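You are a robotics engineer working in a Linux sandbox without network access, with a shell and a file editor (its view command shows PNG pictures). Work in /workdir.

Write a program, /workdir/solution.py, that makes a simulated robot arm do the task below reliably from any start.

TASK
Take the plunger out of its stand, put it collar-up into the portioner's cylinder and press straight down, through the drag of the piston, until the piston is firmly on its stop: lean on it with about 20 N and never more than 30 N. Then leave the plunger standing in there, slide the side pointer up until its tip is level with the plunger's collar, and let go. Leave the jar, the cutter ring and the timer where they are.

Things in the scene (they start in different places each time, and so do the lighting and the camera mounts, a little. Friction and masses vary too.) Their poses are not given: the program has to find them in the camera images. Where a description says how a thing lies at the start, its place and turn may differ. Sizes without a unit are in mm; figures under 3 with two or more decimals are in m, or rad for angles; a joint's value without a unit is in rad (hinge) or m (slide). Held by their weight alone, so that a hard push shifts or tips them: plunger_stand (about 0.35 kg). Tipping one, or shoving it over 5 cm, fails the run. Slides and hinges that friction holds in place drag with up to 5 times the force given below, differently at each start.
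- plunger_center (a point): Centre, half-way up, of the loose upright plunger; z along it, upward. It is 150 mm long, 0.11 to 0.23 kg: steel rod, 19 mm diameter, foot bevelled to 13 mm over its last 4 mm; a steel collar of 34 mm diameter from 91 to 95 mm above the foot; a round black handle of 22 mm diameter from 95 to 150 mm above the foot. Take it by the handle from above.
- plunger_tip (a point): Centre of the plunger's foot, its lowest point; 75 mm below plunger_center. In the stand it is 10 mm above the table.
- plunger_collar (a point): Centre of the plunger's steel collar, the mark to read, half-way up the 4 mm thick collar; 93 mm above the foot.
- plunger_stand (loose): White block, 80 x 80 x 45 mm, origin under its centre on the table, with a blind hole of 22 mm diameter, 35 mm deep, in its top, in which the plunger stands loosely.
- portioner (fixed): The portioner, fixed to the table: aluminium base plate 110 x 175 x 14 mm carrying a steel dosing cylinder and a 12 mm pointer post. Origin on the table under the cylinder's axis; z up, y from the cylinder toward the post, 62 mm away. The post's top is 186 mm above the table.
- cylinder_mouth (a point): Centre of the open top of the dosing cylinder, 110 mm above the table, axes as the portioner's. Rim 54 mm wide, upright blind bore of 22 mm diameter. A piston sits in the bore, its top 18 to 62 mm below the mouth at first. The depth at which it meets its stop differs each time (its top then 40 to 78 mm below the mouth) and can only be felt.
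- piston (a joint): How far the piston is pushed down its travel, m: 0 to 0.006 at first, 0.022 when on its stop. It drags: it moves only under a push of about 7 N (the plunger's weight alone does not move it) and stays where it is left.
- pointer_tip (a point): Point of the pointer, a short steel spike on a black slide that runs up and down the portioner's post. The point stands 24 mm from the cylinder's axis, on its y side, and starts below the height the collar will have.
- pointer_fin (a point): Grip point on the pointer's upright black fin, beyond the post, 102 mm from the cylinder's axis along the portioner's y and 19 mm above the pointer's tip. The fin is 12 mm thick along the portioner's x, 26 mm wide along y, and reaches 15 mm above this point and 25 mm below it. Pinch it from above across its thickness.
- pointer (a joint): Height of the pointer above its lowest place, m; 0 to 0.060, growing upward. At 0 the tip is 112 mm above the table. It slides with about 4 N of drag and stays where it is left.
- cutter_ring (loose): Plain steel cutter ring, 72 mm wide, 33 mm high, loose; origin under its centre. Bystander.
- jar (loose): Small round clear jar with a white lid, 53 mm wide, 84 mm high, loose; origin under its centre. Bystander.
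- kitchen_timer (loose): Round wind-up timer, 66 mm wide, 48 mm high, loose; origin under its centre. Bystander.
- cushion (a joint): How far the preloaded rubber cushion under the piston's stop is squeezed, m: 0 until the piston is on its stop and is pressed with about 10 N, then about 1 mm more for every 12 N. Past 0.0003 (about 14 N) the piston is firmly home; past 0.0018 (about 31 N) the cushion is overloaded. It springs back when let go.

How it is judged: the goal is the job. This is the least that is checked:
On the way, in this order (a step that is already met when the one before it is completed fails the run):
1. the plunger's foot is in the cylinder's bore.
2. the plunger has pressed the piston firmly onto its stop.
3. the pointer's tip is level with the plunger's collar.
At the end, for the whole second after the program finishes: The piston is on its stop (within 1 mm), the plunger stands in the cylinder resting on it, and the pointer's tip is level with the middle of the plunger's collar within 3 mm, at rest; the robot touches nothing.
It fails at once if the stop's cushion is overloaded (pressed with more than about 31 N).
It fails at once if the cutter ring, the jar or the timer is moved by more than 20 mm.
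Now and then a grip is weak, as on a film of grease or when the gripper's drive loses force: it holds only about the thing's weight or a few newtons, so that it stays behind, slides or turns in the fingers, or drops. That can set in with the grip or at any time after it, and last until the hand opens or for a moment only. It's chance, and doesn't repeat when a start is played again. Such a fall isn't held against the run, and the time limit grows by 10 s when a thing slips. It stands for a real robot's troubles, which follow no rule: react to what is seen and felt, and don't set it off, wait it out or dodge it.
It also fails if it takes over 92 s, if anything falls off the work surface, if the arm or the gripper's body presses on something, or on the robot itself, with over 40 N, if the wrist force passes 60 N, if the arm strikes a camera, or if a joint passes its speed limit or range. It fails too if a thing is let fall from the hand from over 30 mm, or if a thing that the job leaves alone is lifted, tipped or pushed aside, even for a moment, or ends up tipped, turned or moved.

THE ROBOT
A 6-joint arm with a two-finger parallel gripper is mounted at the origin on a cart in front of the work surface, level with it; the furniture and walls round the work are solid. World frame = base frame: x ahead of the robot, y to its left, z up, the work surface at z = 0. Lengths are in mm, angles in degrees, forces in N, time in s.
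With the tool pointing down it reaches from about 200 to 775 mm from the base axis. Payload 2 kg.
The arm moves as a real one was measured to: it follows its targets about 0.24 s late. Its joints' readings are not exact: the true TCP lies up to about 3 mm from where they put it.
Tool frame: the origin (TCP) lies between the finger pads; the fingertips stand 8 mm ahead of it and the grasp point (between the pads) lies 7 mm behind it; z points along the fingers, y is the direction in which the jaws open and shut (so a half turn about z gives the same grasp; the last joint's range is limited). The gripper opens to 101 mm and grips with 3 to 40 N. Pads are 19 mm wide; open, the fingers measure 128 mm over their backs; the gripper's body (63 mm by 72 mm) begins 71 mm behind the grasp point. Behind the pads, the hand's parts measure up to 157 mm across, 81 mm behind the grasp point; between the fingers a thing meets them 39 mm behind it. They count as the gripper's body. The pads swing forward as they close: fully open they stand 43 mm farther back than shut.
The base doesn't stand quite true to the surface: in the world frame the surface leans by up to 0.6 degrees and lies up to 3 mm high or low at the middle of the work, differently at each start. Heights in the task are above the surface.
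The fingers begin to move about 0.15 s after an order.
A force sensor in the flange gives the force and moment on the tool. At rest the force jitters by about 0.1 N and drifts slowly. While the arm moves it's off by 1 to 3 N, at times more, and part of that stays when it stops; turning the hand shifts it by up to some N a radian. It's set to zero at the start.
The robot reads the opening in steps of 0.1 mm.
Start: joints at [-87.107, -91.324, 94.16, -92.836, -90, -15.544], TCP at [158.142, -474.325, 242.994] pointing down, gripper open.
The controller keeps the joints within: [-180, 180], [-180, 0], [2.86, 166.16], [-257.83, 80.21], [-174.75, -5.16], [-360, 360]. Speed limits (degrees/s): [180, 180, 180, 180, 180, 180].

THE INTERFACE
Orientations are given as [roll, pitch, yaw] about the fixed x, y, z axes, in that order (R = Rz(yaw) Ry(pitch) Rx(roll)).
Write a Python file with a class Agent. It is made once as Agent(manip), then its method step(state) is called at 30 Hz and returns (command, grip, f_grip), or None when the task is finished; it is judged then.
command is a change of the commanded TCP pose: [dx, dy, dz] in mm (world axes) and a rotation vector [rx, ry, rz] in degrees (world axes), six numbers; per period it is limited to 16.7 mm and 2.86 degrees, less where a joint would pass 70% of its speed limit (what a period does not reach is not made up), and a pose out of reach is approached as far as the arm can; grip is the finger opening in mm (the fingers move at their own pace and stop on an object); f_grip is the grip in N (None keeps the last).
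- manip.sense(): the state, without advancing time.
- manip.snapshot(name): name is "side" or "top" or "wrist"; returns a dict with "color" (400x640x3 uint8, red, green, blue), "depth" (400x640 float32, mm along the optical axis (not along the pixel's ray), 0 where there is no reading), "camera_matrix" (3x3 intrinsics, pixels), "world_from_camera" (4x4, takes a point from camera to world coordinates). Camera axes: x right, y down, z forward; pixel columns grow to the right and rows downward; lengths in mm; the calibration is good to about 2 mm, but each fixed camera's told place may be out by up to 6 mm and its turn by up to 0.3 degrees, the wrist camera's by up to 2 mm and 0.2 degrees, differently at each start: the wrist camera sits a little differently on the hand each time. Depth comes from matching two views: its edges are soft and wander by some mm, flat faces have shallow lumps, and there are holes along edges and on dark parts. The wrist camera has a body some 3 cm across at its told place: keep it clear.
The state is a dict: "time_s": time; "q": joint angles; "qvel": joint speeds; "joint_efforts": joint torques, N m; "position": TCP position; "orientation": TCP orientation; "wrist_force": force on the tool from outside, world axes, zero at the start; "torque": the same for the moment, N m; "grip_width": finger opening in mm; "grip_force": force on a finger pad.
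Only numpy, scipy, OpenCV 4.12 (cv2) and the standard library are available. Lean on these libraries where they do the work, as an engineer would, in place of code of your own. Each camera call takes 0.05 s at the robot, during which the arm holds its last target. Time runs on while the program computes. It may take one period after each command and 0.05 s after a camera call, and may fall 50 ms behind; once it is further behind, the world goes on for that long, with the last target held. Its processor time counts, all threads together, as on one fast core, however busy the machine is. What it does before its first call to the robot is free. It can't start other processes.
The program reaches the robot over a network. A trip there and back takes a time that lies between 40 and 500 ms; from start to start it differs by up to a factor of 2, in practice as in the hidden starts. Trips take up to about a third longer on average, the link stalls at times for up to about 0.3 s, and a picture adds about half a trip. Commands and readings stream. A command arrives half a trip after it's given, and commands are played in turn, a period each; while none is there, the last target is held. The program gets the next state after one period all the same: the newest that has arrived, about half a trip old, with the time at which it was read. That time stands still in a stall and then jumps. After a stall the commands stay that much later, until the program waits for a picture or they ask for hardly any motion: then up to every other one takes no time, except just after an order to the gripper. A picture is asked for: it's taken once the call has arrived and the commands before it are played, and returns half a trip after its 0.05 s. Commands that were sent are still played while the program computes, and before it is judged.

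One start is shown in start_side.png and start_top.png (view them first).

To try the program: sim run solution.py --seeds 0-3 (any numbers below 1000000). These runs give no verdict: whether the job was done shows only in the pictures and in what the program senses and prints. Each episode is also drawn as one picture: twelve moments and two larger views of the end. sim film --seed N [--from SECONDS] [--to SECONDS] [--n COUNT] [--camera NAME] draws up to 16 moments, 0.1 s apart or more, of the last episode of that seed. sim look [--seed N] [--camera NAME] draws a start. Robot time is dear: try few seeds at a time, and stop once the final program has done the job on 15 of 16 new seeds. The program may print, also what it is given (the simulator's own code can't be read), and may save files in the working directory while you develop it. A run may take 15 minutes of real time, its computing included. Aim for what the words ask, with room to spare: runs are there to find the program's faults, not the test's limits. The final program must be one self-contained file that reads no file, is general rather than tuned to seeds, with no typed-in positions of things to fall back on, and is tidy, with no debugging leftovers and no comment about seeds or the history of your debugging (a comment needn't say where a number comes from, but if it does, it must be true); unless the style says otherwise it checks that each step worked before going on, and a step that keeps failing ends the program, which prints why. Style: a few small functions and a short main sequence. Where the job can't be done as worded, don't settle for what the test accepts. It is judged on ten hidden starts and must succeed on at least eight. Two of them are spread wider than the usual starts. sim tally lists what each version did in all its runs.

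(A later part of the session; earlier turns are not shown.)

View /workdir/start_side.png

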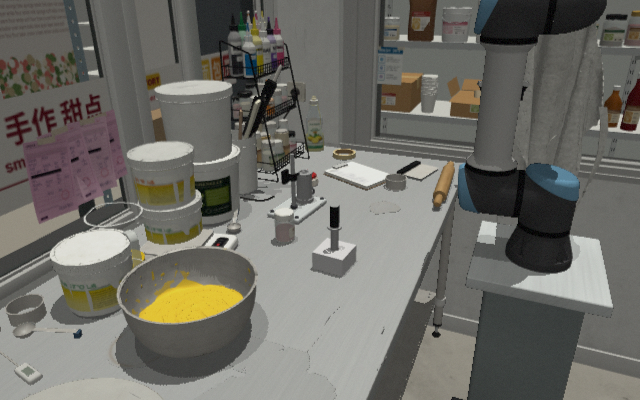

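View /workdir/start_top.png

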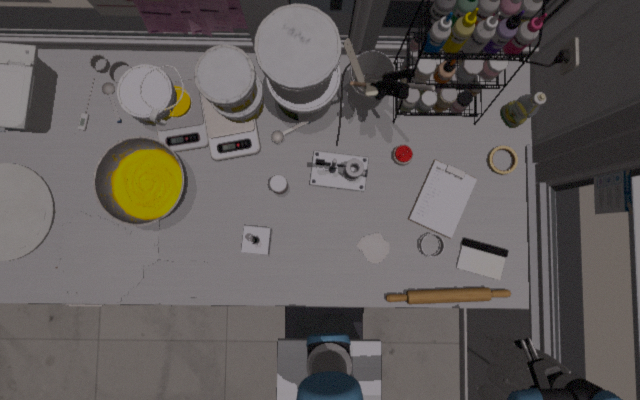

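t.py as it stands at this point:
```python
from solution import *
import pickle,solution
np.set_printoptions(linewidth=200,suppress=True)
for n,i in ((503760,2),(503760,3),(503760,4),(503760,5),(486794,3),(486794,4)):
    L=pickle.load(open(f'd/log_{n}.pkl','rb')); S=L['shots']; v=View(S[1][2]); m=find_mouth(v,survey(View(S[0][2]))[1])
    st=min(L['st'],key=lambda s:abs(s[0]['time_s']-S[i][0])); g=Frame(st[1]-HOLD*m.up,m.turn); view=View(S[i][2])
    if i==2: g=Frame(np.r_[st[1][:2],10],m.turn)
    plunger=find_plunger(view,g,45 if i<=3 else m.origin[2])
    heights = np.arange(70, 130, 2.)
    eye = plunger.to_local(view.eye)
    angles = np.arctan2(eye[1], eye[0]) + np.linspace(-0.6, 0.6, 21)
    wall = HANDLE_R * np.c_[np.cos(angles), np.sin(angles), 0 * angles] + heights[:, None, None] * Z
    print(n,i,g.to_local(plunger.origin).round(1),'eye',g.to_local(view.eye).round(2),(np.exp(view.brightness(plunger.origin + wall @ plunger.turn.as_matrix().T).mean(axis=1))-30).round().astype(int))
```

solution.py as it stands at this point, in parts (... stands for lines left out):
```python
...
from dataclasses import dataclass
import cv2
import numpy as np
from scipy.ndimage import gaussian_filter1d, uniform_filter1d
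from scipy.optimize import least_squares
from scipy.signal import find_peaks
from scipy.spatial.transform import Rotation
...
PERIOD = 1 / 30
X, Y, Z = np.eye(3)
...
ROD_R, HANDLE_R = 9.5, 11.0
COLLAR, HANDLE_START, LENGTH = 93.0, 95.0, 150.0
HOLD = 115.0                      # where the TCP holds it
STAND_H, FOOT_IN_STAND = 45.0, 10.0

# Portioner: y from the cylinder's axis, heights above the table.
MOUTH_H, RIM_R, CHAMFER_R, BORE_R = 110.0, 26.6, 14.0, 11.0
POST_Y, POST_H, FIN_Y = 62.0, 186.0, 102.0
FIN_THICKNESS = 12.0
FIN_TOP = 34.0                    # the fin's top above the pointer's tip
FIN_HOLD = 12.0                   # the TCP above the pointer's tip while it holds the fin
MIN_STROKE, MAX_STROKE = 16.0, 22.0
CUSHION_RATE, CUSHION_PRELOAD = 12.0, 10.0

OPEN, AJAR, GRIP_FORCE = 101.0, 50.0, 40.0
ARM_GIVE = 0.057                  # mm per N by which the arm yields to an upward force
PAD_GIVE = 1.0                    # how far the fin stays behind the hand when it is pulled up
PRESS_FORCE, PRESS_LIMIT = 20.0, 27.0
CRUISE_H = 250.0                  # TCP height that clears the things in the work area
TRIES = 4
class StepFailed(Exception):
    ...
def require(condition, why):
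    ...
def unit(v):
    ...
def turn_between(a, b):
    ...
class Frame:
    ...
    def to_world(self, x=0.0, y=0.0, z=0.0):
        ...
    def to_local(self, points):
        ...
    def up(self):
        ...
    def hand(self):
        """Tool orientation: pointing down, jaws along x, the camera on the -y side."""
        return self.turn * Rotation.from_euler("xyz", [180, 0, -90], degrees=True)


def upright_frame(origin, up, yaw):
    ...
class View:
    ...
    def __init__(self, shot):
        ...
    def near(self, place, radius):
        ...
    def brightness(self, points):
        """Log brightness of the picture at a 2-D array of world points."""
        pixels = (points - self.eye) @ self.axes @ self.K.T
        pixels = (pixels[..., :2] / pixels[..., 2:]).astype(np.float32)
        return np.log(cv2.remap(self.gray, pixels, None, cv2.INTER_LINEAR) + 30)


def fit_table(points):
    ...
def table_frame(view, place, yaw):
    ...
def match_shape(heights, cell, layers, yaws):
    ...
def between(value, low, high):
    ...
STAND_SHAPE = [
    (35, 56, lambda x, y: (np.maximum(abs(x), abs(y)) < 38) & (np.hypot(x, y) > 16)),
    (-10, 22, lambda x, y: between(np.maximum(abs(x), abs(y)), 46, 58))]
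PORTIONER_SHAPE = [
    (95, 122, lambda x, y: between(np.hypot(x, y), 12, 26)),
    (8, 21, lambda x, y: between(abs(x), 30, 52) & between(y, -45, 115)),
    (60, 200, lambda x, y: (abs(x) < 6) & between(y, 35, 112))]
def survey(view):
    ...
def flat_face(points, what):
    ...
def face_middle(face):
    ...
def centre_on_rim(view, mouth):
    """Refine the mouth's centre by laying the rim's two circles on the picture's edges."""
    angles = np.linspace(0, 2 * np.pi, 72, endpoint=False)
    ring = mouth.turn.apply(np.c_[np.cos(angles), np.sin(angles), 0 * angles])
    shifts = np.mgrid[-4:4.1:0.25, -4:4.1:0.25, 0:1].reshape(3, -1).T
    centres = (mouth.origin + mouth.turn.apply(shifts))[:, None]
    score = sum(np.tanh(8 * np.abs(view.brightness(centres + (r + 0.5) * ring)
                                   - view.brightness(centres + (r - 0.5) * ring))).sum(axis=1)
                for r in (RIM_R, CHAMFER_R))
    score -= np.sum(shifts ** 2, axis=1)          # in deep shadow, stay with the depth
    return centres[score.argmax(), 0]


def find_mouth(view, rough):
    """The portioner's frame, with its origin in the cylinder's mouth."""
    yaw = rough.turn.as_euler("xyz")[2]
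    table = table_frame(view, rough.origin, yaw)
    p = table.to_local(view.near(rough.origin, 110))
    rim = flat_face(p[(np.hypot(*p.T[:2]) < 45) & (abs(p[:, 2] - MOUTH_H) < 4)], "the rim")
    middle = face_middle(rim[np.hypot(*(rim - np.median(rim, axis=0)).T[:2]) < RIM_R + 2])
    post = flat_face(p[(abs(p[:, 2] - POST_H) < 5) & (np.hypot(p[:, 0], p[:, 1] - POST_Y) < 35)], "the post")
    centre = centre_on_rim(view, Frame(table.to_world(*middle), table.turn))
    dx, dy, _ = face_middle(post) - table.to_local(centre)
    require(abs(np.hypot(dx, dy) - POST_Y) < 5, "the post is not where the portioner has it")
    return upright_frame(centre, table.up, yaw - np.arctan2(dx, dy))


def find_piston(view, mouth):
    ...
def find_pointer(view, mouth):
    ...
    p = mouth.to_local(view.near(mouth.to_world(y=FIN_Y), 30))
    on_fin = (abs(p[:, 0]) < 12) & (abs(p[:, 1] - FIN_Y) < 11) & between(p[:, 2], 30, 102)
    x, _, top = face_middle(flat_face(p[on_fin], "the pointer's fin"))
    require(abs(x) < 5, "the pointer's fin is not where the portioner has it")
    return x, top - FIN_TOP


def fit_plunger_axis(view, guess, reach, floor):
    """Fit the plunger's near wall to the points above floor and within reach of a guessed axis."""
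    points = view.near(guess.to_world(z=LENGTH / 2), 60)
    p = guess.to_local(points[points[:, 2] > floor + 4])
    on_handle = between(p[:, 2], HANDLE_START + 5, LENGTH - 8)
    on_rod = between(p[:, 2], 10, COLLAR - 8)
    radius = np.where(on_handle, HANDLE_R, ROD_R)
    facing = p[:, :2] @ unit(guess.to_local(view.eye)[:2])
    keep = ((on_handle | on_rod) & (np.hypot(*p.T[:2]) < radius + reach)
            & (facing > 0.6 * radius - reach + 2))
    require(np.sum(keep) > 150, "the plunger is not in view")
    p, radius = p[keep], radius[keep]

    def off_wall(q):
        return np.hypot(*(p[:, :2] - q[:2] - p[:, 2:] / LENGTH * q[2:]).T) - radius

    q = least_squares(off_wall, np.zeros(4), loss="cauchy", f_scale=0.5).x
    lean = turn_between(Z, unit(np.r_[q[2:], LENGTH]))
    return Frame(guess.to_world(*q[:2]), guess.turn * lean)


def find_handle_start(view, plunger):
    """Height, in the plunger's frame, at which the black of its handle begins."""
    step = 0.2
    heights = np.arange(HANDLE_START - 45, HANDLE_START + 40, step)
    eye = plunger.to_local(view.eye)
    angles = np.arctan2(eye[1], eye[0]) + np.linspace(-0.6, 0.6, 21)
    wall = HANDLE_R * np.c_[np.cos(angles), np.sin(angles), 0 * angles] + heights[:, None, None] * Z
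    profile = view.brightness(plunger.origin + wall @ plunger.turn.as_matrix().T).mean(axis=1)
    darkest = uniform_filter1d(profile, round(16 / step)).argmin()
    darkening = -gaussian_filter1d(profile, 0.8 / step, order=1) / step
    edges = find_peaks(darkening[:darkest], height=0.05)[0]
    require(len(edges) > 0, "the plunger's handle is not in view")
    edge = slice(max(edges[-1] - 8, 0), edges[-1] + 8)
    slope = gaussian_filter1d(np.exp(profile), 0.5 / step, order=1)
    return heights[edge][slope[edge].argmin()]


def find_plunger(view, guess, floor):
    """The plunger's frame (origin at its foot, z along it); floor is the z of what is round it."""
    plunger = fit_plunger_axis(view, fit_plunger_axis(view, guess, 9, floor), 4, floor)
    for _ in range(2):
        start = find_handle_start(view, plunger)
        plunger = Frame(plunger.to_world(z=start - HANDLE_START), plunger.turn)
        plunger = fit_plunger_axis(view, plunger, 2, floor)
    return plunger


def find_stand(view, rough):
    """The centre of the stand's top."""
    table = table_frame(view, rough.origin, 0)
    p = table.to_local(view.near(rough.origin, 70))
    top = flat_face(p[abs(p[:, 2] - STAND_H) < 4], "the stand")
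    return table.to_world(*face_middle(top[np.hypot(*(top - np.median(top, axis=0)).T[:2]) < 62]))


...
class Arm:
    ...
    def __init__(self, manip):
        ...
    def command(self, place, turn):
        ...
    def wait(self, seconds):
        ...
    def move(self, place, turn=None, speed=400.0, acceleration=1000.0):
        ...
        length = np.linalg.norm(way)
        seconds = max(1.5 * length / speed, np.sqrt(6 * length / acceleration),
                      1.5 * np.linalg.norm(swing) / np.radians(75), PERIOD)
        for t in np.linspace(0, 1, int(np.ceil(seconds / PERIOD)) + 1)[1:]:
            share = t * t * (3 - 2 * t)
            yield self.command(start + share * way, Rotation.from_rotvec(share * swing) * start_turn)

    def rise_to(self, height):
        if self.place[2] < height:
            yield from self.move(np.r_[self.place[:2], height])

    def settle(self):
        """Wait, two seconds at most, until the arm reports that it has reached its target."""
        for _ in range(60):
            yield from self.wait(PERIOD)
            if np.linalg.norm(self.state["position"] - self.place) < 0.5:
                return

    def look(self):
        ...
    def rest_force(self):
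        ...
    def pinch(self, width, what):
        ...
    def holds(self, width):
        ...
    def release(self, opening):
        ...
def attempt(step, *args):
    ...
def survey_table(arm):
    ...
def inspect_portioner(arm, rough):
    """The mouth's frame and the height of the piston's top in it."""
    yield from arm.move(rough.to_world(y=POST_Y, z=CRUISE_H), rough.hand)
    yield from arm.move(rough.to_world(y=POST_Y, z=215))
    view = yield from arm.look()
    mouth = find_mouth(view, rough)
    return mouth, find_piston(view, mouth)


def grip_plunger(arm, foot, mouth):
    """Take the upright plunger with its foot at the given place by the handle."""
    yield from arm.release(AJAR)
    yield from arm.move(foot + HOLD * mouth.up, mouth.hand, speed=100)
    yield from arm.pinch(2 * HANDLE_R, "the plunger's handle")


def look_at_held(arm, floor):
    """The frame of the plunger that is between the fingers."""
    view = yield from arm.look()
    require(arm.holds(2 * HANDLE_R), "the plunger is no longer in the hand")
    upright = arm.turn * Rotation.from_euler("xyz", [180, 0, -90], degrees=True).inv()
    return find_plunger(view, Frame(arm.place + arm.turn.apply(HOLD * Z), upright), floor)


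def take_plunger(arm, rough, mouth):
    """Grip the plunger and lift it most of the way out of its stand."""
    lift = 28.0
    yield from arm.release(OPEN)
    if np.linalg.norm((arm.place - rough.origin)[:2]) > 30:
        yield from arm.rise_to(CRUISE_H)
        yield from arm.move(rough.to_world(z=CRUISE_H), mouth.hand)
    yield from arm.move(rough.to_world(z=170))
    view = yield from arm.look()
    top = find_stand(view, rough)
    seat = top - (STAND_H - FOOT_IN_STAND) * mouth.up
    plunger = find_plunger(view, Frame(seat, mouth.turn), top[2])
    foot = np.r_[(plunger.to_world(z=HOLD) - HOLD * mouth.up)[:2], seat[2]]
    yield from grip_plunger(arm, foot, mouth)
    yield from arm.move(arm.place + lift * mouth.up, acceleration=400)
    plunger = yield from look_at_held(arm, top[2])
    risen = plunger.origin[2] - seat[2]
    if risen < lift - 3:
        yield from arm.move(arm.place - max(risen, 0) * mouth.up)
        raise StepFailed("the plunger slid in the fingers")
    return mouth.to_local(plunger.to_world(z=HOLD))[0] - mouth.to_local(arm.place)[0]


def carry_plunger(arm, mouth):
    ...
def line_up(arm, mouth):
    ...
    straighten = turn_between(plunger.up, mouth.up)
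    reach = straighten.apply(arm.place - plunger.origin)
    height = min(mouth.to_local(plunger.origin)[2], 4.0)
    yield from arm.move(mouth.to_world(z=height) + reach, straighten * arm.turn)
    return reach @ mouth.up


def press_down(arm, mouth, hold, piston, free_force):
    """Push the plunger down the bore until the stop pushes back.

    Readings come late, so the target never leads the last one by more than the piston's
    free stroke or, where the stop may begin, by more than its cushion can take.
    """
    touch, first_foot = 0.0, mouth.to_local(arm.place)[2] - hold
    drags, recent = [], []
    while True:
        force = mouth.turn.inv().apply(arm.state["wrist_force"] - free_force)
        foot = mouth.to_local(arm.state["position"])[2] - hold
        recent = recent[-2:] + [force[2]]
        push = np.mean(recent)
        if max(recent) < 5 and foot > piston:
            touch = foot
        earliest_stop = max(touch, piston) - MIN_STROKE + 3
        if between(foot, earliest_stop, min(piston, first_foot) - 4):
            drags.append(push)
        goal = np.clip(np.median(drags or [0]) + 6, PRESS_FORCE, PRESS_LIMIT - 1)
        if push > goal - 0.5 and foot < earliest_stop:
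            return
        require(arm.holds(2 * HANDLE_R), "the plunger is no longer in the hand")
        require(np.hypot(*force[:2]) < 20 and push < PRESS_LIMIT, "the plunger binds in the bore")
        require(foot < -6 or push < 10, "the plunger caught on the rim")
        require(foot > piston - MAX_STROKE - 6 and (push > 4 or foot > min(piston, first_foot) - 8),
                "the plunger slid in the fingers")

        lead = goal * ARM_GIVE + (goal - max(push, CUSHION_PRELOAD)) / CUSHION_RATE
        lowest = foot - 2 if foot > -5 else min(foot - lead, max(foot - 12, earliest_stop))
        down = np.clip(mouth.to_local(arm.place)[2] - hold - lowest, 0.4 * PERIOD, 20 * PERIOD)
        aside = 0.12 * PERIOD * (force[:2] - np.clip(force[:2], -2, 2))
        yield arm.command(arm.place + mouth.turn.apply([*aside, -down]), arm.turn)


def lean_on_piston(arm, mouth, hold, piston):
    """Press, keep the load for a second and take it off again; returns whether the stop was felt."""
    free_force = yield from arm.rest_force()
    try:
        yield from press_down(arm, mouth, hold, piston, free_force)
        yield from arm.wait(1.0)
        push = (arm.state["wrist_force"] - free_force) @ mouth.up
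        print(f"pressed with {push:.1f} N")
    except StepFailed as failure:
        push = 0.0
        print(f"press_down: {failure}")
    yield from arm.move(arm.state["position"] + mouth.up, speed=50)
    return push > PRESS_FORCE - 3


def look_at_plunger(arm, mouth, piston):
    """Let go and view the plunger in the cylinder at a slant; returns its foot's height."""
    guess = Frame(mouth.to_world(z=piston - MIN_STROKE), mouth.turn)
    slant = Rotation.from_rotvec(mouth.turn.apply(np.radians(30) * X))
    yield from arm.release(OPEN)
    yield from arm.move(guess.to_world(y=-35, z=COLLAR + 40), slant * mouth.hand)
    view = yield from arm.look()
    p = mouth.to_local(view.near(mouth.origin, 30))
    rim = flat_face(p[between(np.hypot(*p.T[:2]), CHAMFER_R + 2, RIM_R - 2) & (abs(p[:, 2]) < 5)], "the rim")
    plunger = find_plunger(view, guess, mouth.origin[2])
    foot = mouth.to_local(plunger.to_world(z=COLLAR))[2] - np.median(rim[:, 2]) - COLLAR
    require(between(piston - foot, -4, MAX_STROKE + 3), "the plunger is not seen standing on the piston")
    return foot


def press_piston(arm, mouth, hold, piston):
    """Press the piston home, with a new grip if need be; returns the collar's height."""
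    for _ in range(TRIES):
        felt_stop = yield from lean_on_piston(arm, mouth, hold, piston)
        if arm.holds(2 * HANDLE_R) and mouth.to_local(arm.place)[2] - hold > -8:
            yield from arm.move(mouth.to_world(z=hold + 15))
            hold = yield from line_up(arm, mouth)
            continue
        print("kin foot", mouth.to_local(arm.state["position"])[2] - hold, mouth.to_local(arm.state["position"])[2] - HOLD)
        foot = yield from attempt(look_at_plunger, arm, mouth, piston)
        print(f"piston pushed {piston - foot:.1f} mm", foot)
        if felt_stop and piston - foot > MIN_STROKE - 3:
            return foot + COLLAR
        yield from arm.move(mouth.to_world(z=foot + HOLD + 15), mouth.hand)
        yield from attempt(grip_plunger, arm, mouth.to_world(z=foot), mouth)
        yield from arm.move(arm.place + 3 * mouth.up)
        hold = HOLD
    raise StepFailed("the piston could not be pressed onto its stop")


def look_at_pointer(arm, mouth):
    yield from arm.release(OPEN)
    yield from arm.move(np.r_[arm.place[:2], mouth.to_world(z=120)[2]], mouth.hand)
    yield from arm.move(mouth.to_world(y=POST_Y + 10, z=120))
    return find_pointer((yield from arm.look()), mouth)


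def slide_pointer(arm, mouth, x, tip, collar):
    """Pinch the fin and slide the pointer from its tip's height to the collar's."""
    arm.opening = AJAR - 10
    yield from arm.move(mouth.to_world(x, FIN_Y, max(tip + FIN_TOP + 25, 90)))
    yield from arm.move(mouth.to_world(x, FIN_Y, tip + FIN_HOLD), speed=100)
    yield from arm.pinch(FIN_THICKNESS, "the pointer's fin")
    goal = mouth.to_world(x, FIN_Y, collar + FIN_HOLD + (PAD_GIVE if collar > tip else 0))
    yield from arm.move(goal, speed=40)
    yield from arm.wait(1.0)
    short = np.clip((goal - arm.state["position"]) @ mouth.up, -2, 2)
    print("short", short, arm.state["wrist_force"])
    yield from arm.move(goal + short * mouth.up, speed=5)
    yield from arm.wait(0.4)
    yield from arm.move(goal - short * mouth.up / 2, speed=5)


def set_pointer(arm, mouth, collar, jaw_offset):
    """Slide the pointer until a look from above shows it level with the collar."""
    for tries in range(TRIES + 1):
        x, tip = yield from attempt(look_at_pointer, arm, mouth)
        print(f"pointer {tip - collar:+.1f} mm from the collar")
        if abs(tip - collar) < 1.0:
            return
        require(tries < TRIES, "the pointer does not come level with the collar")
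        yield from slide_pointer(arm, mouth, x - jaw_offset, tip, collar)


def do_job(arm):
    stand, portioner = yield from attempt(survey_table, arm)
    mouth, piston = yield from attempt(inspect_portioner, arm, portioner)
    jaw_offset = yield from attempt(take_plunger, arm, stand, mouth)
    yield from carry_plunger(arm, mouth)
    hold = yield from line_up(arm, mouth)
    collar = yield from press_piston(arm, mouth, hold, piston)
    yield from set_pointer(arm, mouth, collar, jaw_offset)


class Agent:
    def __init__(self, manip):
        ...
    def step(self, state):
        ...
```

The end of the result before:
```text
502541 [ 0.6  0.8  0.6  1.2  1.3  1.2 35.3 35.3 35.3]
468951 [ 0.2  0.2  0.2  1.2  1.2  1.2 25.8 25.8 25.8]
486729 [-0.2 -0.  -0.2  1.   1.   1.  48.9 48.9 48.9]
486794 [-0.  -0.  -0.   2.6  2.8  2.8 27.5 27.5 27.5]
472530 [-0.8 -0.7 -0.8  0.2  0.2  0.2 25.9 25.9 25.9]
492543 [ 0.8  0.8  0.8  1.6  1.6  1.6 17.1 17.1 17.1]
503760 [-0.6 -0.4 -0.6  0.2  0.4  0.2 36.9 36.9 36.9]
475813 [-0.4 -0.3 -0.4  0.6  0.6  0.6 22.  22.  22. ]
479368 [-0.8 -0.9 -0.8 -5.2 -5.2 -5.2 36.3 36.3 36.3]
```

```bash
cd /workdir; (cat solution.py; echo AUDIT=False; cat hook.py) > dev.py; sim run dev.py --seeds 9-16 | grep -v drawn
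```

```text
seed 9: ran (10.17 s, 0.54 s of it while the program computed)
  peaks (forces smoothed over 0.04 s; joint_speed as a share of its limit): {'wrist_N': 0.73, 'joint_speed': 0.34}
  printed:
    0.0 id 475932
    4.5 find_mouth [567.99 -47.21 108.23] [-0.21  0.58 10.28]
    4.5 find_piston -54.8
    7.8 take_plunger: the plunger's handle is not in view
    8.1 take_plunger: the plunger's handle is not in view
    8.4 take_plunger: the plunger's handle is not in view
    8.8 take_plunger: the plunger's handle is not in view
    8.8 stopped: gave up after 4 tries (take_plunger: the plunger's handle is not in view)
    8.8 log 475932
seed 10: ran (43.49 s, 0.52 s of it while the program computed)
  peaks (forces smoothed over 0.04 s; joint_speed as a share of its limit): {'wrist_N': 19.79, 'joint_speed': 0.43}
  printed:
    0.0 id 491102
    5.2 find_mouth [483.67  58.84 107.53] [  0.18   0.4  -11.19]
    5.2 find_piston -43.62
    8.8 find_plunger [-0.16  3.87  1.  ] [-0.79  3.69  1.  ]
    12.9 find_plunger [-0.27  0.17  1.2 ] [ 1.09 -0.24  1.19]
    16.3 find_plunger [-0.47 -0.05  1.2 ] [ 0.93 -0.2   1.19]
    28.3 pressed with 20.5 N
    28.5 kin foot -64.36 -65.56
    30.7 find_plunger [ 1.12  1.76 -2.4 ] [ 0.35  1.56 -2.4 ]
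    30.7 piston pushed 20.3 mm -63.93
    33.2 find_pointer 0.46 6.34
    33.2 pointer -22.7 mm from the collar
    38.2 short 0.91 [  3.33   1.42 -13.16]
    42.0 find_pointer 0.68 29.38
    42.0 pointer +0.3 mm from the collar
    42.0 DONE
    42.0 log 491102
seed 11: ran (41.79 s, 0.63 s of it while the program computed)
  peaks (forces smoothed over 0.04 s; joint_speed as a share of its limit): {'wrist_N': 17.58, 'joint_speed': 0.41}
  printed:
    0.0 id 464125
    5.5 find_mouth [579.06 215.72 103.82] [ -0.09  -0.03 -15.25]
    5.5 find_piston -40.06
    9.4 find_plunger [-2.21  7.48  1.  ] [-1.44  6.99  1.  ]
    13.1 find_plunger [-1.42  0.22  0.8 ] [-0.79  0.29  0.8 ]
    16.7 find_plunger [-1.98 -0.25  0.8 ] [-0.9   0.14  0.8 ]
    27.0 pressed with 20.1 N
    27.1 kin foot -58.01 -58.8
    29.1 find_plunger [0.65 0.78 0.  ] [ 0.41  0.99 -0.  ]
    29.1 piston pushed 17.6 mm -57.7
    31.4 find_pointer 0.32 4.88
    31.4 pointer -30.4 mm from the collar
    36.6 short 0.97 [  7.3    2.41 -11.99]
    40.4 find_pointer 0.7 35.76
    40.4 pointer +0.5 mm from the collar
    40.4 DONE
    40.4 log 464125
seed 12: ran (38.26 s, 0.66 s of it while the program computed)
  peaks (forces smoothed over 0.04 s; joint_speed as a share of its limit): {'wrist_N': 19.78, 'joint_speed': 0.43}
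  printed:
    0.0 id 463807
    4.2 find_mouth [ 419.08 -103.26  110.07] [ -0.1   -0.44 -10.19]
    4.2 find_piston -37.64
    7.2 find_plunger [-0.26  4.42  1.8 ] [0.47 4.65 1.8 ]
    10.7 find_plunger [-0.82 -0.29  0.4 ] [-0.22  0.14  0.4 ]
    14.4 find_plunger [-1.29 -0.41  0.4 ] [-0.2   0.25  0.39]
    23.7 pressed with 21.1 N
    23.8 kin foot -57.17 -57.57
    25.7 find_plunger [ 0.92 -0.33 -2.6 ] [ 0.55  0.46 -2.6 ]
    25.7 piston pushed 18.9 mm -56.58
    28.0 find_pointer -0.09 7.6
    28.0 pointer -28.8 mm from the collar
    33.2 short 0.71 [  3.09  -0.52 -13.16]
    36.8 find_pointer 0.11 36.44
    36.8 pointer +0.0 mm from the collar
    36.8 DONE
    36.8 log 463807
seed 13: ran (42.23 s, 0.53 s of it while the program computed)
  peaks (forces smoothed over 0.04 s; joint_speed as a share of its limit): {'wrist_N': 18.74, 'joint_speed': 0.4}
  printed:
    0.0 id 500679
    4.3 find_mouth [ 525.18 -156.01  108.41] [ 0.    0.67 -7.67]
    4.3 find_piston -27.74
    7.8 find_plunger [-1.34  4.92  1.  ] [-0.53  5.97  0.99]
    11.5 find_plunger [-1.03 -0.21 -0.2 ] [-1.16  0.01 -0.2 ]
    15.9 find_plunger [-1.17 -0.06 -0.  ] [-1.13  0.11 -0.  ]
    26.8 pressed with 20.4 N
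    26.9 kin foot -47.51 -47.51
    29.3 find_plunger [ 1.49 -0.04 -1.8 ] [ 0.07 -0.08 -1.81]
    29.3 piston pushed 18.4 mm -46.16
    31.7 find_pointer -0.39 2.82
    31.7 pointer -44.0 mm from the collar
    37.5 short 0.23 [ 4.09  0.28 -5.17]
    40.8 find_pointer -0.06 47.57
    40.8 pointer +0.7 mm from the collar
    40.8 DONE
    40.8 log 500679
seed 14: ran (41.87 s, 0.51 s of it while the program computed)
  peaks (forces smoothed over 0.04 s; joint_speed as a share of its limit): {'wrist_N': 20.0, 'joint_speed': 0.42}
  printed:
    0.0 id 461923
    5.3 find_mouth [475.74 279.02 107.12] [-0.33 -0.24  9.74]
    5.3 find_piston -49.85
    8.9 find_plunger [-0.36  3.11 -0.2 ] [-0.64  1.93 -0.21]
    12.5 find_plunger [ 0.05  0.62 -0.4 ] [-0.99  0.23 -0.41]
    15.9 find_plunger [-0.36  0.61  0.2 ] [-0.79  0.17  0.2 ]
    27.8 pressed with 20.3 N
    27.9 kin foot -71.09 -71.29
    30.0 find_plunger [ 0.39 -0.65 -3.4 ] [-0.43  0.03 -3.4 ]
    30.0 piston pushed 20.1 mm -70.0
    32.4 find_pointer -0.13 5.73
    32.4 pointer -17.3 mm from the collar
    37.0 short 0.6 [ 2.24  2.11 -8.63]
    40.5 find_pointer 0.05 23.54
    40.5 pointer +0.5 mm from the collar
    40.5 DONE
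    40.5 log 461923
seed 15: ran (40.68 s, 0.82 s of it while the program computed)
  peaks (forces smoothed over 0.04 s; joint_speed as a share of its limit): {'wrist_N': 19.34, 'joint_speed': 0.47}
  printed:
    0.0 id 469668
    5.2 find_mouth [462.09 128.77 106.85] [  0.57  -0.02 -14.89]
    5.2 find_piston -25.63
    9.1 find_plunger [-0.12  4.35  0.2 ] [-0.    4.78  0.2 ]
    12.8 find_plunger [0.78 0.17 0.4 ] [ 1.32 -0.24  0.4 ]
    16.2 find_plunger [ 0.38 -0.07  0.8 ] [ 1.11 -0.45  0.8 ]
    25.5 pressed with 20.2 N
    25.6 kin foot -45.58 -46.38
    27.6 find_plunger [ 0.65  0.13 -3.  ] [ 0.15  0.05 -3.  ]
    27.6 piston pushed 19.4 mm -45.02
    29.9 find_pointer -0.26 2.93
    29.9 pointer -45.1 mm from the collar
    35.6 short 0.86 [  5.35   1.77 -11.96]
    39.3 find_pointer -0.21 48.72
    39.3 pointer +0.7 mm from the collar
    39.3 DONE
    39.3 log 469668
seed 16: ran (41.44 s, 0.61 s of it while the program computed)
  peaks (forces smoothed over 0.04 s; joint_speed as a share of its limit): {'wrist_N': 18.59, 'joint_speed': 0.39}
  printed:
    0.0 id 468344
    4.3 find_mouth [ 576.79 -153.16  112.25] [-0.13  0.35 -3.78]
    4.3 find_piston -32.94
    7.4 find_plunger [-1.9   6.42  0.6 ] [-1.28  7.42  0.59]
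    11.3 find_plunger [-0.82 -0.33 -0.  ] [ 0.06 -0.12 -0.  ]
    15.2 find_plunger [-0.58 -0.16  0.2 ] [ 0.  -0.1  0.2]
    25.9 pressed with 20.6 N
    26.1 kin foot -51.64 -51.84
    28.2 find_plunger [ 1.35 -0.38 -0.2 ] [ 0.38 -0.45 -0.2 ]
    28.2 piston pushed 17.6 mm -50.53
    30.6 find_pointer 0.88 2.8
    30.6 pointer -39.7 mm from the collar
    36.1 short 0.89 [  2.16  -1.06 -11.64]
    39.9 find_pointer 1.04 42.95
    39.9 pointer +0.5 mm from the collar
    39.9 DONE
    39.9 log 468344
8 run
```

```bash
cd /workdir; cat > t.py <<'E'
from solution import *
import pickle,solution
np.set_printoptions(linewidth=200,suppress=True)
L=pickle.load(open(f'd/log_475932.pkl','rb')); S=L['shots']; st,po=survey(View(S[0][2])); m=find_mouth(View(S[1][2]),po); view=View(S[2][2])
top=find_stand(view,st); g=Frame(top-35*m.up,m.turn)
plunger = fit_plunger_axis(view, fit_plunger_axis(view, g, 9, top[2]), 4, top[2])
heights = np.arange(50, 150, 2.)
eye = plunger.to_local(view.eye)
angles = np.arctan2(eye[1], eye[0]) + np.linspace(-0.6, 0.6, 21)
wall = HANDLE_R * np.c_[np.cos(angles), np.sin(angles), 0 * angles] + heights[:, None, None] * Z
print(g.to_local(plunger.origin).round(1),(np.exp(view.brightness(plunger.origin + wall @ plunger.turn.as_matrix().T).mean(axis=1))-30).round().astype(int))
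cv2.imwrite('m.png',np.hstack([cv2.resize(S[2][2]['color'][60:260,260:460,::-1],None,fx=3,fy=3),cv2.resize(S[1][2]['color'][0:300,200:500,::-1],None,fx=2,fy=2)]))
E
python3 t.py
```

View /workdir/m.png

View /workdir/pics/part_0_9.png

```text
[-1.2  1.7 -0. ] [62 61 62 62 62 62 62 61 61 61 62 63 63 61 61 60 60 59 59 59 59 59 56 48 43 41 41 41 41 41 40 40 40 40 39 40 41 41 40 39 39 40 39 39 40 39 39 38 39 48]
```

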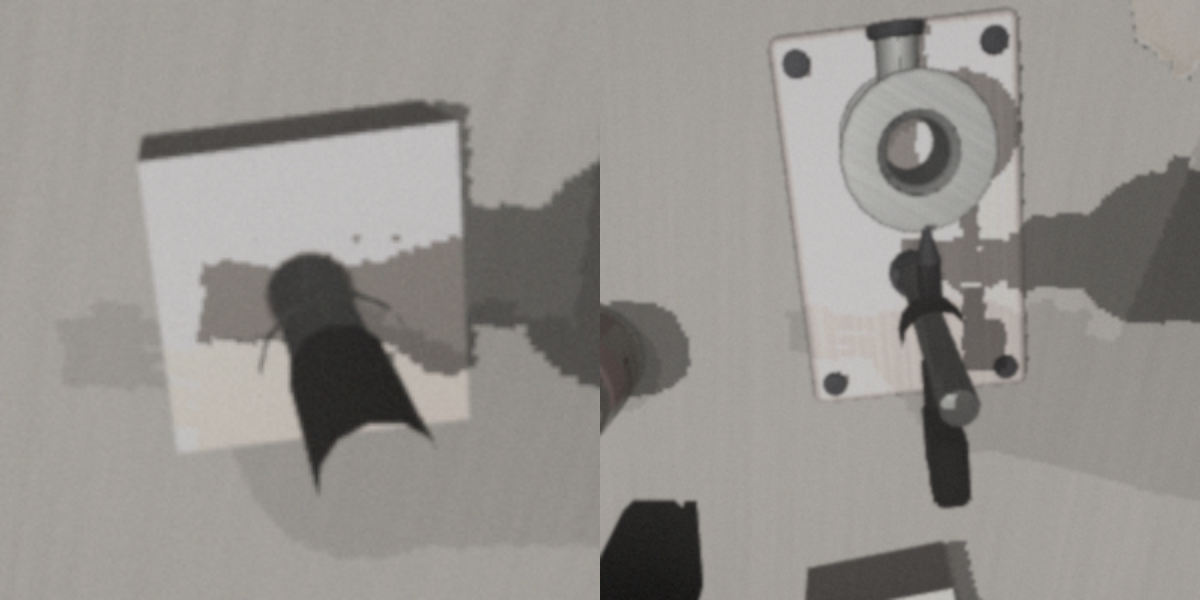

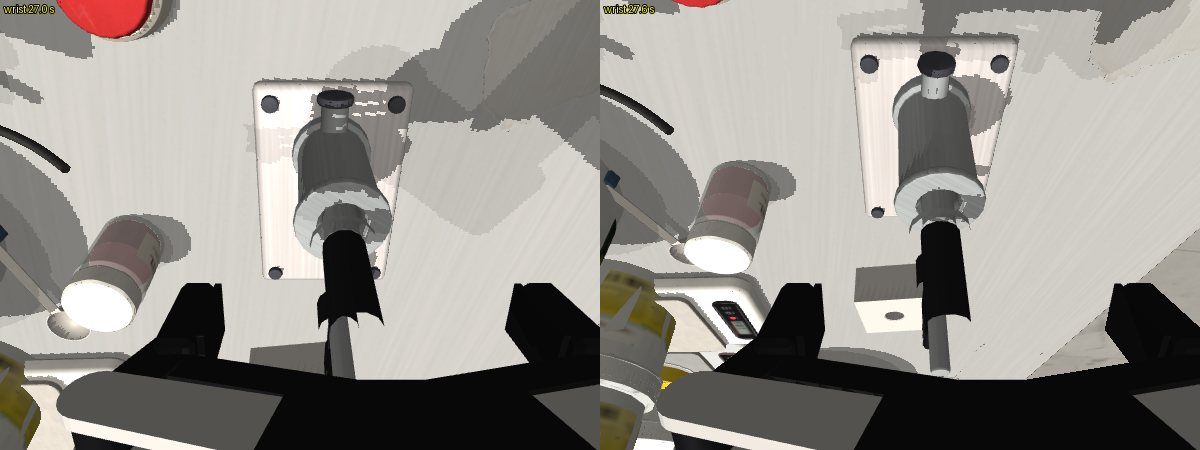

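```bash
cd /workdir; cat > t.py <<'E'
from solution import *
import pickle,solution,glob
np.set_printoptions(linewidth=200,suppress=True)
for f in sorted(glob.glob('d/log_*')):
    L=pickle.load(open(f,'rb')); S=L['shots']; st,po=survey(View(S[0][2])); m=find_mouth(View(S[1][2]),po); pis=find_piston(View(S[1][2]),m); out=[]
    view=View(S[2][2]); top=find_stand(view,st); g=Frame(top-35*m.up,m.turn)
    fit=lambda v,g,r,fl: fit_plunger_axis(v, fit_plunger_axis(v, fit_plunger_axis(v, g, r, fl), 4, fl),2,fl)
    ref=fit(view,g,9,top[2]); e=[]
    for d in ((12,0),(-12,0),(0,12),(0,-12)):
        try: e.append(np.linalg.norm((fit(view,Frame(ref.to_world(*d),g.turn),15,top[2]).to_world(z=115)-ref.to_world(z=115))[:2]))
        except StepFailed: e.append(99)
    for i in (2,3,4,5):
        if '475932' in f and i>2: break
        view=View(S[i][2]); s=min(L['st'],key=lambda s:abs(s[0]['time_s']-S[i][0]))
        if i==2: pl=ref
        else: pl=find_plunger(view,Frame(s[1]-HOLD*m.up if i<5 else m.to_world(z=pis-16),m.turn),top[2] if i==3 else m.origin[2])
        heights = np.arange(50, 135, .2); eye = pl.to_local(view.eye)
        angles = np.arctan2(eye[1], eye[0]) + np.linspace(-0.6, 0.6, 21)
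        wall = HANDLE_R * np.c_[np.cos(angles), np.sin(angles), 0 * angles] + heights[:, None, None] * Z
        p=np.exp(view.brightness(pl.origin + wall @ pl.turn.as_matrix().T)).mean(axis=1); d=-gaussian_filter1d(p,1.2/.2,order=1)/.2
        out+=[d[abs(heights-95)<3].max(),d[heights>103].max()]
    print(f,np.round(out,1),np.round(e,1),'rough err',(po.origin-m.origin)[:2].round(),(st.origin-ref.origin)[:2].round())
E
python3 t.py
```

```text
d/log_461923.pkl [ 5.   0.3  7.9  0.3  7.7  0.3 28.4  0.3] [ 0.  0.  0. 99.] rough err [2. 3.] [4. 2.]
d/log_463807.pkl [ 8.7  0.4 12.5  0.7 12.4  0.4 20.3  0.3] [ 0.  0.  0. 99.] rough err [-2.  6.] [6. 3.]
d/log_464125.pkl [ 9.   0.8 13.2  0.3 14.8  0.2 23.7  0.3] [ 0.  0.  0. 99.] rough err [-2. -3.] [ -4. -10.]
d/log_468344.pkl [ 4.2  0.4  6.5  0.4  7.5  0.3 20.3  0.2] [ 0.  0.  0. 99.] rough err [-9. -9.] [-4. -6.]
d/log_468951.pkl [ 6.5  0.4 10.5  0.3 10.8  0.5 31.8  0.2] [ 0.  0.  0. 99.] rough err [ 5. -1.] [2. 1.]
d/log_469668.pkl [ 4.7  0.2  7.2  0.5  7.4  0.5 11.1  0.4] [ 0.  0.  0. 99.] rough err [-5.  4.] [1. 0.]
d/log_472530.pkl [ 8.1  0.3 11.3  0.3 11.8  0.3 44.   0.3] [ 0.  0.  0. 99.] rough err [ 2. -4.] [ 5. -5.]
d/log_475813.pkl [ 6.4  0.4 10.7  0.3  9.9  0.2  9.3  0.4] [ 0.  0.  0. 99.] rough err [10.  1.] [ 5. -3.]
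d/log_475932.pkl [3.2 0.3] [ 0.  0.  0. 99.] rough err [ 5. -0.] [14.  2.]
d/log_479368.pkl [ 7.8  0.5 11.6  0.4 11.3  0.3 11.   0.3] [ 0.  0.  0. 99.] rough err [ 0. -7.] [ 2. -3.]
d/log_486729.pkl [ 7.1  0.4 11.   0.4 10.9  0.3 12.8  0.6] [ 0.  0.  0. 99.] rough err [ 3. -7.] [ 2. -4.]
d/log_486794.pkl [ 5.4  0.4  7.3  0.3  7.8  0.4 34.4  0.3] [ 0.  0.  0. 99.] rough err [ 6. -2.] [4. 4.]
d/log_491102.pkl [11.1  0.5 14.8  0.4 14.1  0.5 27.8  0.3] [ 0.  0.  0. 99.] rough err [-1.  4.] [ 1. -1.]
d/log_492543.pkl [ 8.4  0.4 12.9  0.6 12.4  0.4 11.9  0.3] [ 0.  0.  0. 99.] rough err [ 3. -1.] [ 6. -6.]
d/log_500679.pkl [ 7.7  0.3 11.8  0.5 13.4  0.3 13.3  0.2] [ 0.  0.  0. 99.] rough err [ 2. -1.] [7. 1.]
d/log_502541.pkl [ 4.1  0.2  7.6  0.4  7.   0.4 27.1  0.4] [ 0.  0.  0. 99.] rough err [-2.  4.] [-3.  1.]
d/log_503760.pkl [ 6.3  0.4  9.7  0.5 10.2  0.5 10.3  0.5] [ 0.  0.  0. 99.] rough err [-9.  3.] [-2.  3.]
```

```bash
cd /workdir; python3 - <<'E'
s=open('solution.py').read()
def rep(a,b):
    global s
    assert a in s,a
    s=s.replace(a,b)
def block(start,end,new):
    global s
    a=s.index(start); b=s.index(end); s=s[:a]+new+s[b:]
rep('''"""Log brightness of the picture at a 2-D array of world points."""''','''"""Gray level of the picture at a 2-D array of world points."""''')
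rep("return np.log(cv2.remap(self.gray, pixels, None, cv2.INTER_LINEAR) + 30)","return cv2.remap(self.gray, pixels, None, cv2.INTER_LINEAR)")
block("    score = sum(np.tanh","def find_mouth",'''    score = -np.sum(shifts ** 2, axis=1)          # in deep shadow, stay with the depth's centre
    for radius in (RIM_R, CHAMFER_R):
        outer, inner = (view.brightness(centres + r * ring) for r in (radius + 0.5, radius - 0.5))
        score += np.tanh(8 * np.abs(np.log((outer + 30) / (inner + 30)))).sum(axis=1)
    return centres[score.argmax(), 0]


''')
block("    darkest = uniform","def find_plunger",'''    darkest = uniform_filter1d(profile, round(16 / step)).argmin()
    darkening = -gaussian_filter1d(profile, 1.2 / step, order=1) / step
    edges = find_peaks(darkening[:darkest], height=1.5)[0]
    require(len(edges) > 0, "the plunger's handle is not in view")
    edge = slice(max(edges[-1] - 8, 0), edges[-1] + 8)
    return heights[edge][gaussian_filter1d(profile, 0.5 / step, order=1)[edge].argmin()]


''')
block("def fit_plunger_axis","def find_handle_start",'''def fit_plunger_axis(view, guess, floor, reaches):
    """Fit the plunger's near wall to the points above floor, within each reach in turn."""
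    points = view.near(guess.to_world(z=LENGTH / 2), 60)
    points = points[points[:, 2] > floor + 4]
    for reach in reaches:
        p = guess.to_local(points)
        on_handle = between(p[:, 2], HANDLE_START + 5, LENGTH - 8)
        radius = np.where(on_handle, HANDLE_R, ROD_R)
        to_eye = unit(guess.to_local(view.eye)[:2])
        keep = ((on_handle | between(p[:, 2], 10, COLLAR - 8)) & (np.hypot(*p.T[:2]) < radius + reach)
                & (p[:, :2] @ to_eye > 0.6 * radius - reach + 2))
        require(np.sum(keep) > 150, "the plunger is not in view")
        p, radius = p[keep], radius[keep]
        start = np.r_[np.median(p[:, :2], axis=0) - 0.8 * ROD_R * to_eye, 0, 0]
        q = least_squares(lambda q: np.hypot(*(p[:, :2] - q[:2] - p[:, 2:] / LENGTH * q[2:]).T) - radius,
                          start, loss="cauchy", f_scale=0.5).x
        guess = Frame(guess.to_world(*q[:2]), guess.turn * turn_between(Z, unit(np.r_[q[2:], LENGTH])))
    return guess


''')
block("    plunger = fit_plunger_axis(view, fit_pl","def find_stand",'''    plunger = fit_plunger_axis(view, guess, floor, (9, 4))
    for _ in range(2):
        foot = plunger.to_world(z=find_handle_start(view, plunger) - HANDLE_START)
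        plunger = fit_plunger_axis(view, Frame(foot, plunger.turn), floor, (2,))
    return plunger


''')
rep('''return self.turn * Rotation.from_euler("xyz", [180, 0, -90], degrees=True)''','return self.turn * HAND_DOWN')
rep('''        """Tool orientation: pointing down, jaws along x, the camera on the -y side."""\n''','')
rep('''TRIES = 4\n''','''TRIES = 4\n\n# The tool pointing down, its jaws along x and its camera on the -y side.\nHAND_DOWN = Rotation.from_euler("xyz", [180, 0, -90], degrees=True)\n''')
rep('''    upright = arm.turn * Rotation.from_euler("xyz", [180, 0, -90], degrees=True).inv()
    return find_plunger(view, Frame(arm.place + arm.turn.apply(HOLD * Z), upright), floor)''','''    guess = Frame(arm.place + arm.turn.apply(HOLD * Z), arm.turn * HAND_DOWN.inv())
    return find_plunger(view, guess, floor)''')
block("    yield from arm.move(rough.to_world(y=POST_Y, z=CRUISE_H)","def grip_plunger",'''    yield from arm.move(rough.to_world(y=POST_Y, z=CRUISE_H), rough.hand)
    mouth = find_mouth((yield from arm.look()), rough)
    yield from arm.move(mouth.to_world(-12, POST_Y + 5, 105), mouth.hand)
    view = yield from arm.look()
    mouth = find_mouth(view, mouth)
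    return mouth, find_piston(view, mouth)


''')
rep('''    p = table.to_local(view.near(rough.origin, 110))
    rim =''','''    p = table.to_local(view.near(rough.origin, 110))
    rim =''')
block("def take_plunger","def press_down",'''def lift_plunger(arm, stand, mouth):
    """Grip the plunger and check the grip while its foot is still in the stand's hole.

    Returns how far along x the camera sees the middle of the jaws from the TCP.
    """
    lift = 28.0
    view = yield from arm.look()
    top = find_stand(view, stand)
    seat = top - (STAND_H - FOOT_IN_STAND) * mouth.up
    plunger = fit_plunger_axis(view, Frame(seat, mouth.turn), top[2], (15, 4, 2))
    foot = np.r_[(plunger.to_world(z=HOLD) - HOLD * mouth.up)[:2], seat[2]]
    yield from grip_plunger(arm, foot, mouth)
    yield from arm.move(arm.place + lift * mouth.up, acceleration=400)
    plunger = yield from look_at_held(arm, top[2])
    risen = plunger.origin[2] - seat[2]
    if risen < lift - 3:
        yield from arm.move(arm.place - max(risen - 2, 0) * mouth.up, acceleration=400)
        yield from arm.settle()
        raise StepFailed("the plunger slid in the fingers")
    return mouth.to_local(plunger.to_world(z=HOLD))[0] - mouth.to_local(arm.place)[0]


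def fetch_plunger(arm, stand, mouth):
    """Bring the plunger from its stand to above the mouth, clear of the post and the pointer."""
    yield from arm.release(OPEN)
    if np.linalg.norm((arm.place - stand.origin)[:2]) > 30:
        yield from arm.move(np.r_[arm.place[:2], CRUISE_H])
        yield from arm.move(stand.to_world(z=CRUISE_H), mouth.hand)
    yield from arm.move(stand.to_world(z=170))
    jaw_offset = yield from lift_plunger(arm, stand, mouth)
    route = np.linspace(mouth.to_local(arm.place)[:2], [0, 0], 60)
    passes_post = np.any((abs(route[:, 0]) < 40) & between(route[:, 1], 30, FIN_Y + 45))
    height = HOLD + (POST_H - MOUTH_H + 30 if passes_post else 35)
    yield from arm.move(mouth.to_world(*route[0], height))
    yield from arm.move(mouth.to_world(z=height))
    require(arm.holds(2 * HANDLE_R), "the plunger fell out of the hand")
    yield from arm.move(mouth.to_world(z=HOLD + 20))
    return jaw_offset


def line_up(arm, mouth):
    """Put the held plunger on the bore's axis; returns the TCP's height above its foot."""
    plunger = yield from look_at_held(arm, mouth.origin[2])
    reach, foot = arm.place - plunger.origin, mouth.to_local(plunger.origin)[2]
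    if foot > -IN_BORE:
        straighten = turn_between(plunger.up, mouth.up)
        reach = straighten.apply(reach)
        yield from arm.move(mouth.to_world(z=min(foot, 4)) + reach, straighten * arm.turn)
    return reach @ mouth.up


''')
rep("MIN_STROKE, MAX","IN_BORE = 6.0                     # depth at which the foot's bevel is past the mouth's chamfer\nMIN_STROKE, MAX")
rep("require(foot < -6 or","require(foot < -IN_BORE or")
rep("if foot > -5 else","if foot > -IN_BORE else")
block("def lean_on_piston","def look_at_plunger",'''def lean_on_piston(arm, mouth, piston):
    """Insert the plunger, lean on the stop for a second and take the load off again."""
    hold = yield from line_up(arm, mouth)
    free_force = yield from arm.rest_force()
    try:
        yield from press_down(arm, mouth, hold, piston, free_force)
    except StepFailed:
        if mouth.to_local(arm.state["position"])[2] - hold > -IN_BORE:
            yield from arm.move(mouth.to_world(z=hold + 15))
        else:
            yield from arm.move(arm.state["position"] + mouth.up)
        raise
    yield from arm.wait(1.0)
    push = (arm.state["wrist_force"] - free_force) @ mouth.up
    print(f"pressed with {push:.1f} N")
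    yield from arm.move(arm.state["position"] + mouth.up)
    require(push > PRESS_FORCE - 3, "the force did not last")


''')
rep('''    print("short", short, arm.state["wrist_force"])\n''','')
block("def press_piston","def look_at_pointer",'''def press_piston(arm, mouth, piston):
    """Press the piston home, with a new grip if need be; returns the collar's height."""
    for _ in range(TRIES):
        felt_stop = True
        try:
            yield from lean_on_piston(arm, mouth, piston)
        except StepFailed as failure:
            print(f"lean_on_piston: {failure}")
            felt_stop = False
            if arm.holds(2 * HANDLE_R) and mouth.to_local(arm.place)[2] > HOLD + 8:
                continue                          # not in the bore yet: keep hold and aim again
        foot = yield from attempt(look_at_plunger, arm, mouth, piston)
        print(f"piston pushed down {piston - foot:.1f} mm")
        if felt_stop and piston - foot > MIN_STROKE - 3:
            return foot + COLLAR
        yield from arm.move(mouth.to_world(z=foot + HOLD + 15), mouth.hand)
        yield from attempt(grip_plunger, arm, mouth.to_world(z=foot), mouth)
        yield from arm.move(arm.place + 3 * mouth.up)
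    raise StepFailed("the piston could not be pressed onto its stop")


''')
rep('''    jaw_offset = yield from attempt(take_plunger, arm, stand, mouth)
    yield from carry_plunger(arm, mouth)
    hold = yield from line_up(arm, mouth)
    collar = yield from press_piston(arm, mouth, hold, piston)''','''    jaw_offset = yield from attempt(fetch_plunger, arm, stand, mouth)
    collar = yield from press_piston(arm, mouth, piston)''')
block("    def rise_to","    def settle","")
rep('''        yield from slide_pointer(arm, mouth, x - jaw_offset, tip, collar)
''','''        try:
            yield from slide_pointer(arm, mouth, x - jaw_offset, tip, collar)
        except StepFailed as failure:
            print(f"slide_pointer: {failure}")
''')
open('solution.py','w').write(s)
E
cat > inject.py <<'E'

# ---- fault injection through the program's own gripper commands
_B=Agent
class Agent(_B):
    n=0; last=101; t0=0
    def step(s,st):
        r=super().step(st)
        if r is None: return r
        c,g,f=r
        if g==0 and s.last!=0: s.n+=1; s.t0=st['time_s']
        s.last=g
        if g==0:
            z=KEEP['m'][0].to_local(s.arm.place)
            if MODE=='A':
                if s.n==1: g=23.5
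                if s.n==2 and np.hypot(*z[:2])<5 and z[2]<100: f=3; g=21.9
                if s.n==4: f=3; g=12.3
            if MODE=='B':
                if s.n==1 and np.hypot(*z[:2])<5 and 98<z[2]<104: g=26
            if MODE=='C':
                if s.n==1 and np.hypot(*z[:2])<5 and z[2]<HOLD+KEEP['m'][1]-8: f=3; g=21.9
        return c,g,f
E
(cat solution.py; echo "AUDIT=False;MODE='A'"; cat hook.py inject.py) > dev.py; sim run dev.py --seeds 9 | grep -v drawn;  (cat solution.py; echo "AUDIT=False;MODE='B'"; cat hook.py inject.py) > dev.py; sim run dev.py --seeds 17 | grep -v drawn; (cat solution.py; echo "AUDIT=False;MODE='C'"; cat hook.py inject.py) > dev.py; sim run dev.py --seeds 18 | grep -v drawn
```

```text
seed 9: ran (61.47 s, 0.48 s of it while the program computed)
  peaks (forces smoothed over 0.04 s; joint_speed as a share of its limit): {'wrist_N': 17.74, 'joint_speed': 0.34}
  printed:
    0.0 id 475932
    4.0 find_mouth [568.1  -47.18 108.31] [-0.16  0.59 10.58]
    5.5 find_mouth [568.38 -47.27 108.21] [-0.21  0.57 10.17]
    5.5 find_piston -54.62
    12.4 find_plunger [ -1.62  -1.74 -27.4 ] [ -0.52   0.11 -27.42]
    12.5 fetch_plunger: the plunger slid in the fingers
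    17.9 find_plunger [-1.31 -0.15  1.  ] [-1.11  0.34  1.  ]
    21.9 find_plunger [-1.34 -0.24  0.2 ] [-1.09  0.45  0.2 ]
    28.5 lean_on_piston: the plunger slid in the fingers
    30.4 find_plunger [ 0.15  0.03 15.4 ] [ 0.   -0.25 15.4 ]
    30.4 piston pushed down 1.2 mm
    33.7 find_plunger [-1.33 -0.26 -0.6 ] [-1.11  0.09 -0.6 ]
    40.1 pressed with 20.4 N
    42.2 find_plunger [-0.72 -0.84 -3.2 ] [-0.45 -0.51 -3.2 ]
    42.2 piston pushed down 19.7 mm
    44.6 find_pointer -0.83 6.12
    44.6 pointer -12.5 mm from the collar
    52.2 find_pointer -1.12 6.31
    52.2 pointer -12.3 mm from the collar
    60.0 find_pointer -0.92 19.16
    60.0 pointer +0.5 mm from the collar
    60.0 DONE
    60.0 log 475932
1 run
seed 17: ran (44.63 s, 0.71 s of it while the program computed)
  peaks (forces smoothed over 0.04 s; joint_speed as a share of its limit): {'wrist_N': 18.64, 'joint_speed': 0.39}
  printed:
    0.0 id 486232
    4.3 find_mouth [557.43  87.45 109.53] [ 0.47  0.09 -4.1 ]
    5.7 find_mouth [557.37  87.46 109.65] [ 0.52  0.08 -4.23]
    5.7 find_piston -35.96
    12.8 find_plunger [-0.72  0.09  1.  ] [-0.01  0.16  1.  ]
    16.0 find_plunger [-0.96 -0.16  1.2 ] [-0.09  0.01  1.2 ]
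    19.7 lean_on_piston: the plunger is no longer in the hand
    21.7 find_plunger [ 0.84  0.18 11.2 ] [ 0.63  0.38 11.2 ]
    21.7 piston pushed down 4.7 mm
    24.8 find_plunger [-0.88 -0.05  2.8 ] [-0.06  0.35  2.8 ]
    30.2 pressed with 20.2 N
    32.3 find_plunger [ 0.01  0.1  -1.8 ] [ 0.45  0.39 -1.8 ]
    32.3 piston pushed down 17.8 mm
    34.5 find_pointer -0.97 5.64
    34.5 pointer -33.6 mm from the collar
    43.2 find_pointer -0.54 39.56
    43.2 pointer +0.3 mm from the collar
    43.2 DONE
    43.2 log 486232
1 run
seed 18: ran (49.5 s, 1.18 s of it while the program computed)
  peaks (forces smoothed over 0.04 s; joint_speed as a share of its limit): {'wrist_N': 18.34, 'joint_speed': 0.38}
  printed:
    0.0 id 451261
    5.0 find_mouth [595.88 -58.84 111.61] [  0.25  -0.29 -13.66]
    6.4 find_mouth [595.64 -58.58 111.48] [  0.27  -0.3  -13.81]
    6.4 find_piston -31.93
    13.5 find_plunger [-0.21 -0.53  0.8 ] [-0.58 -0.07  0.8 ]
    17.8 find_plunger [ 0.09 -0.35  0.6 ] [-0.75  0.07  0.6 ]
    23.1 lean_on_piston: the plunger slid in the fingers
    25.1 find_plunger [ 0.38 -0.33 14.79] [-1.36 -0.47 14.77]
    25.1 piston pushed down 2.2 mm
    28.3 find_plunger [-1.08 -0.19  0.  ] [-0.75  0.08 -0.  ]
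    34.3 pressed with 20.1 N
    36.4 find_plunger [ 1.05 -0.11 -0.2 ] [ 0.   -0.49 -0.21]
    36.4 piston pushed down 17.3 mm
    38.8 find_pointer -0.4 5.95
    38.8 pointer -37.9 mm from the collar
    48.1 find_pointer 0.34 44.0
    48.1 pointer +0.2 mm from the collar
    48.1 DONE
    48.1 log 451261
1 run
```

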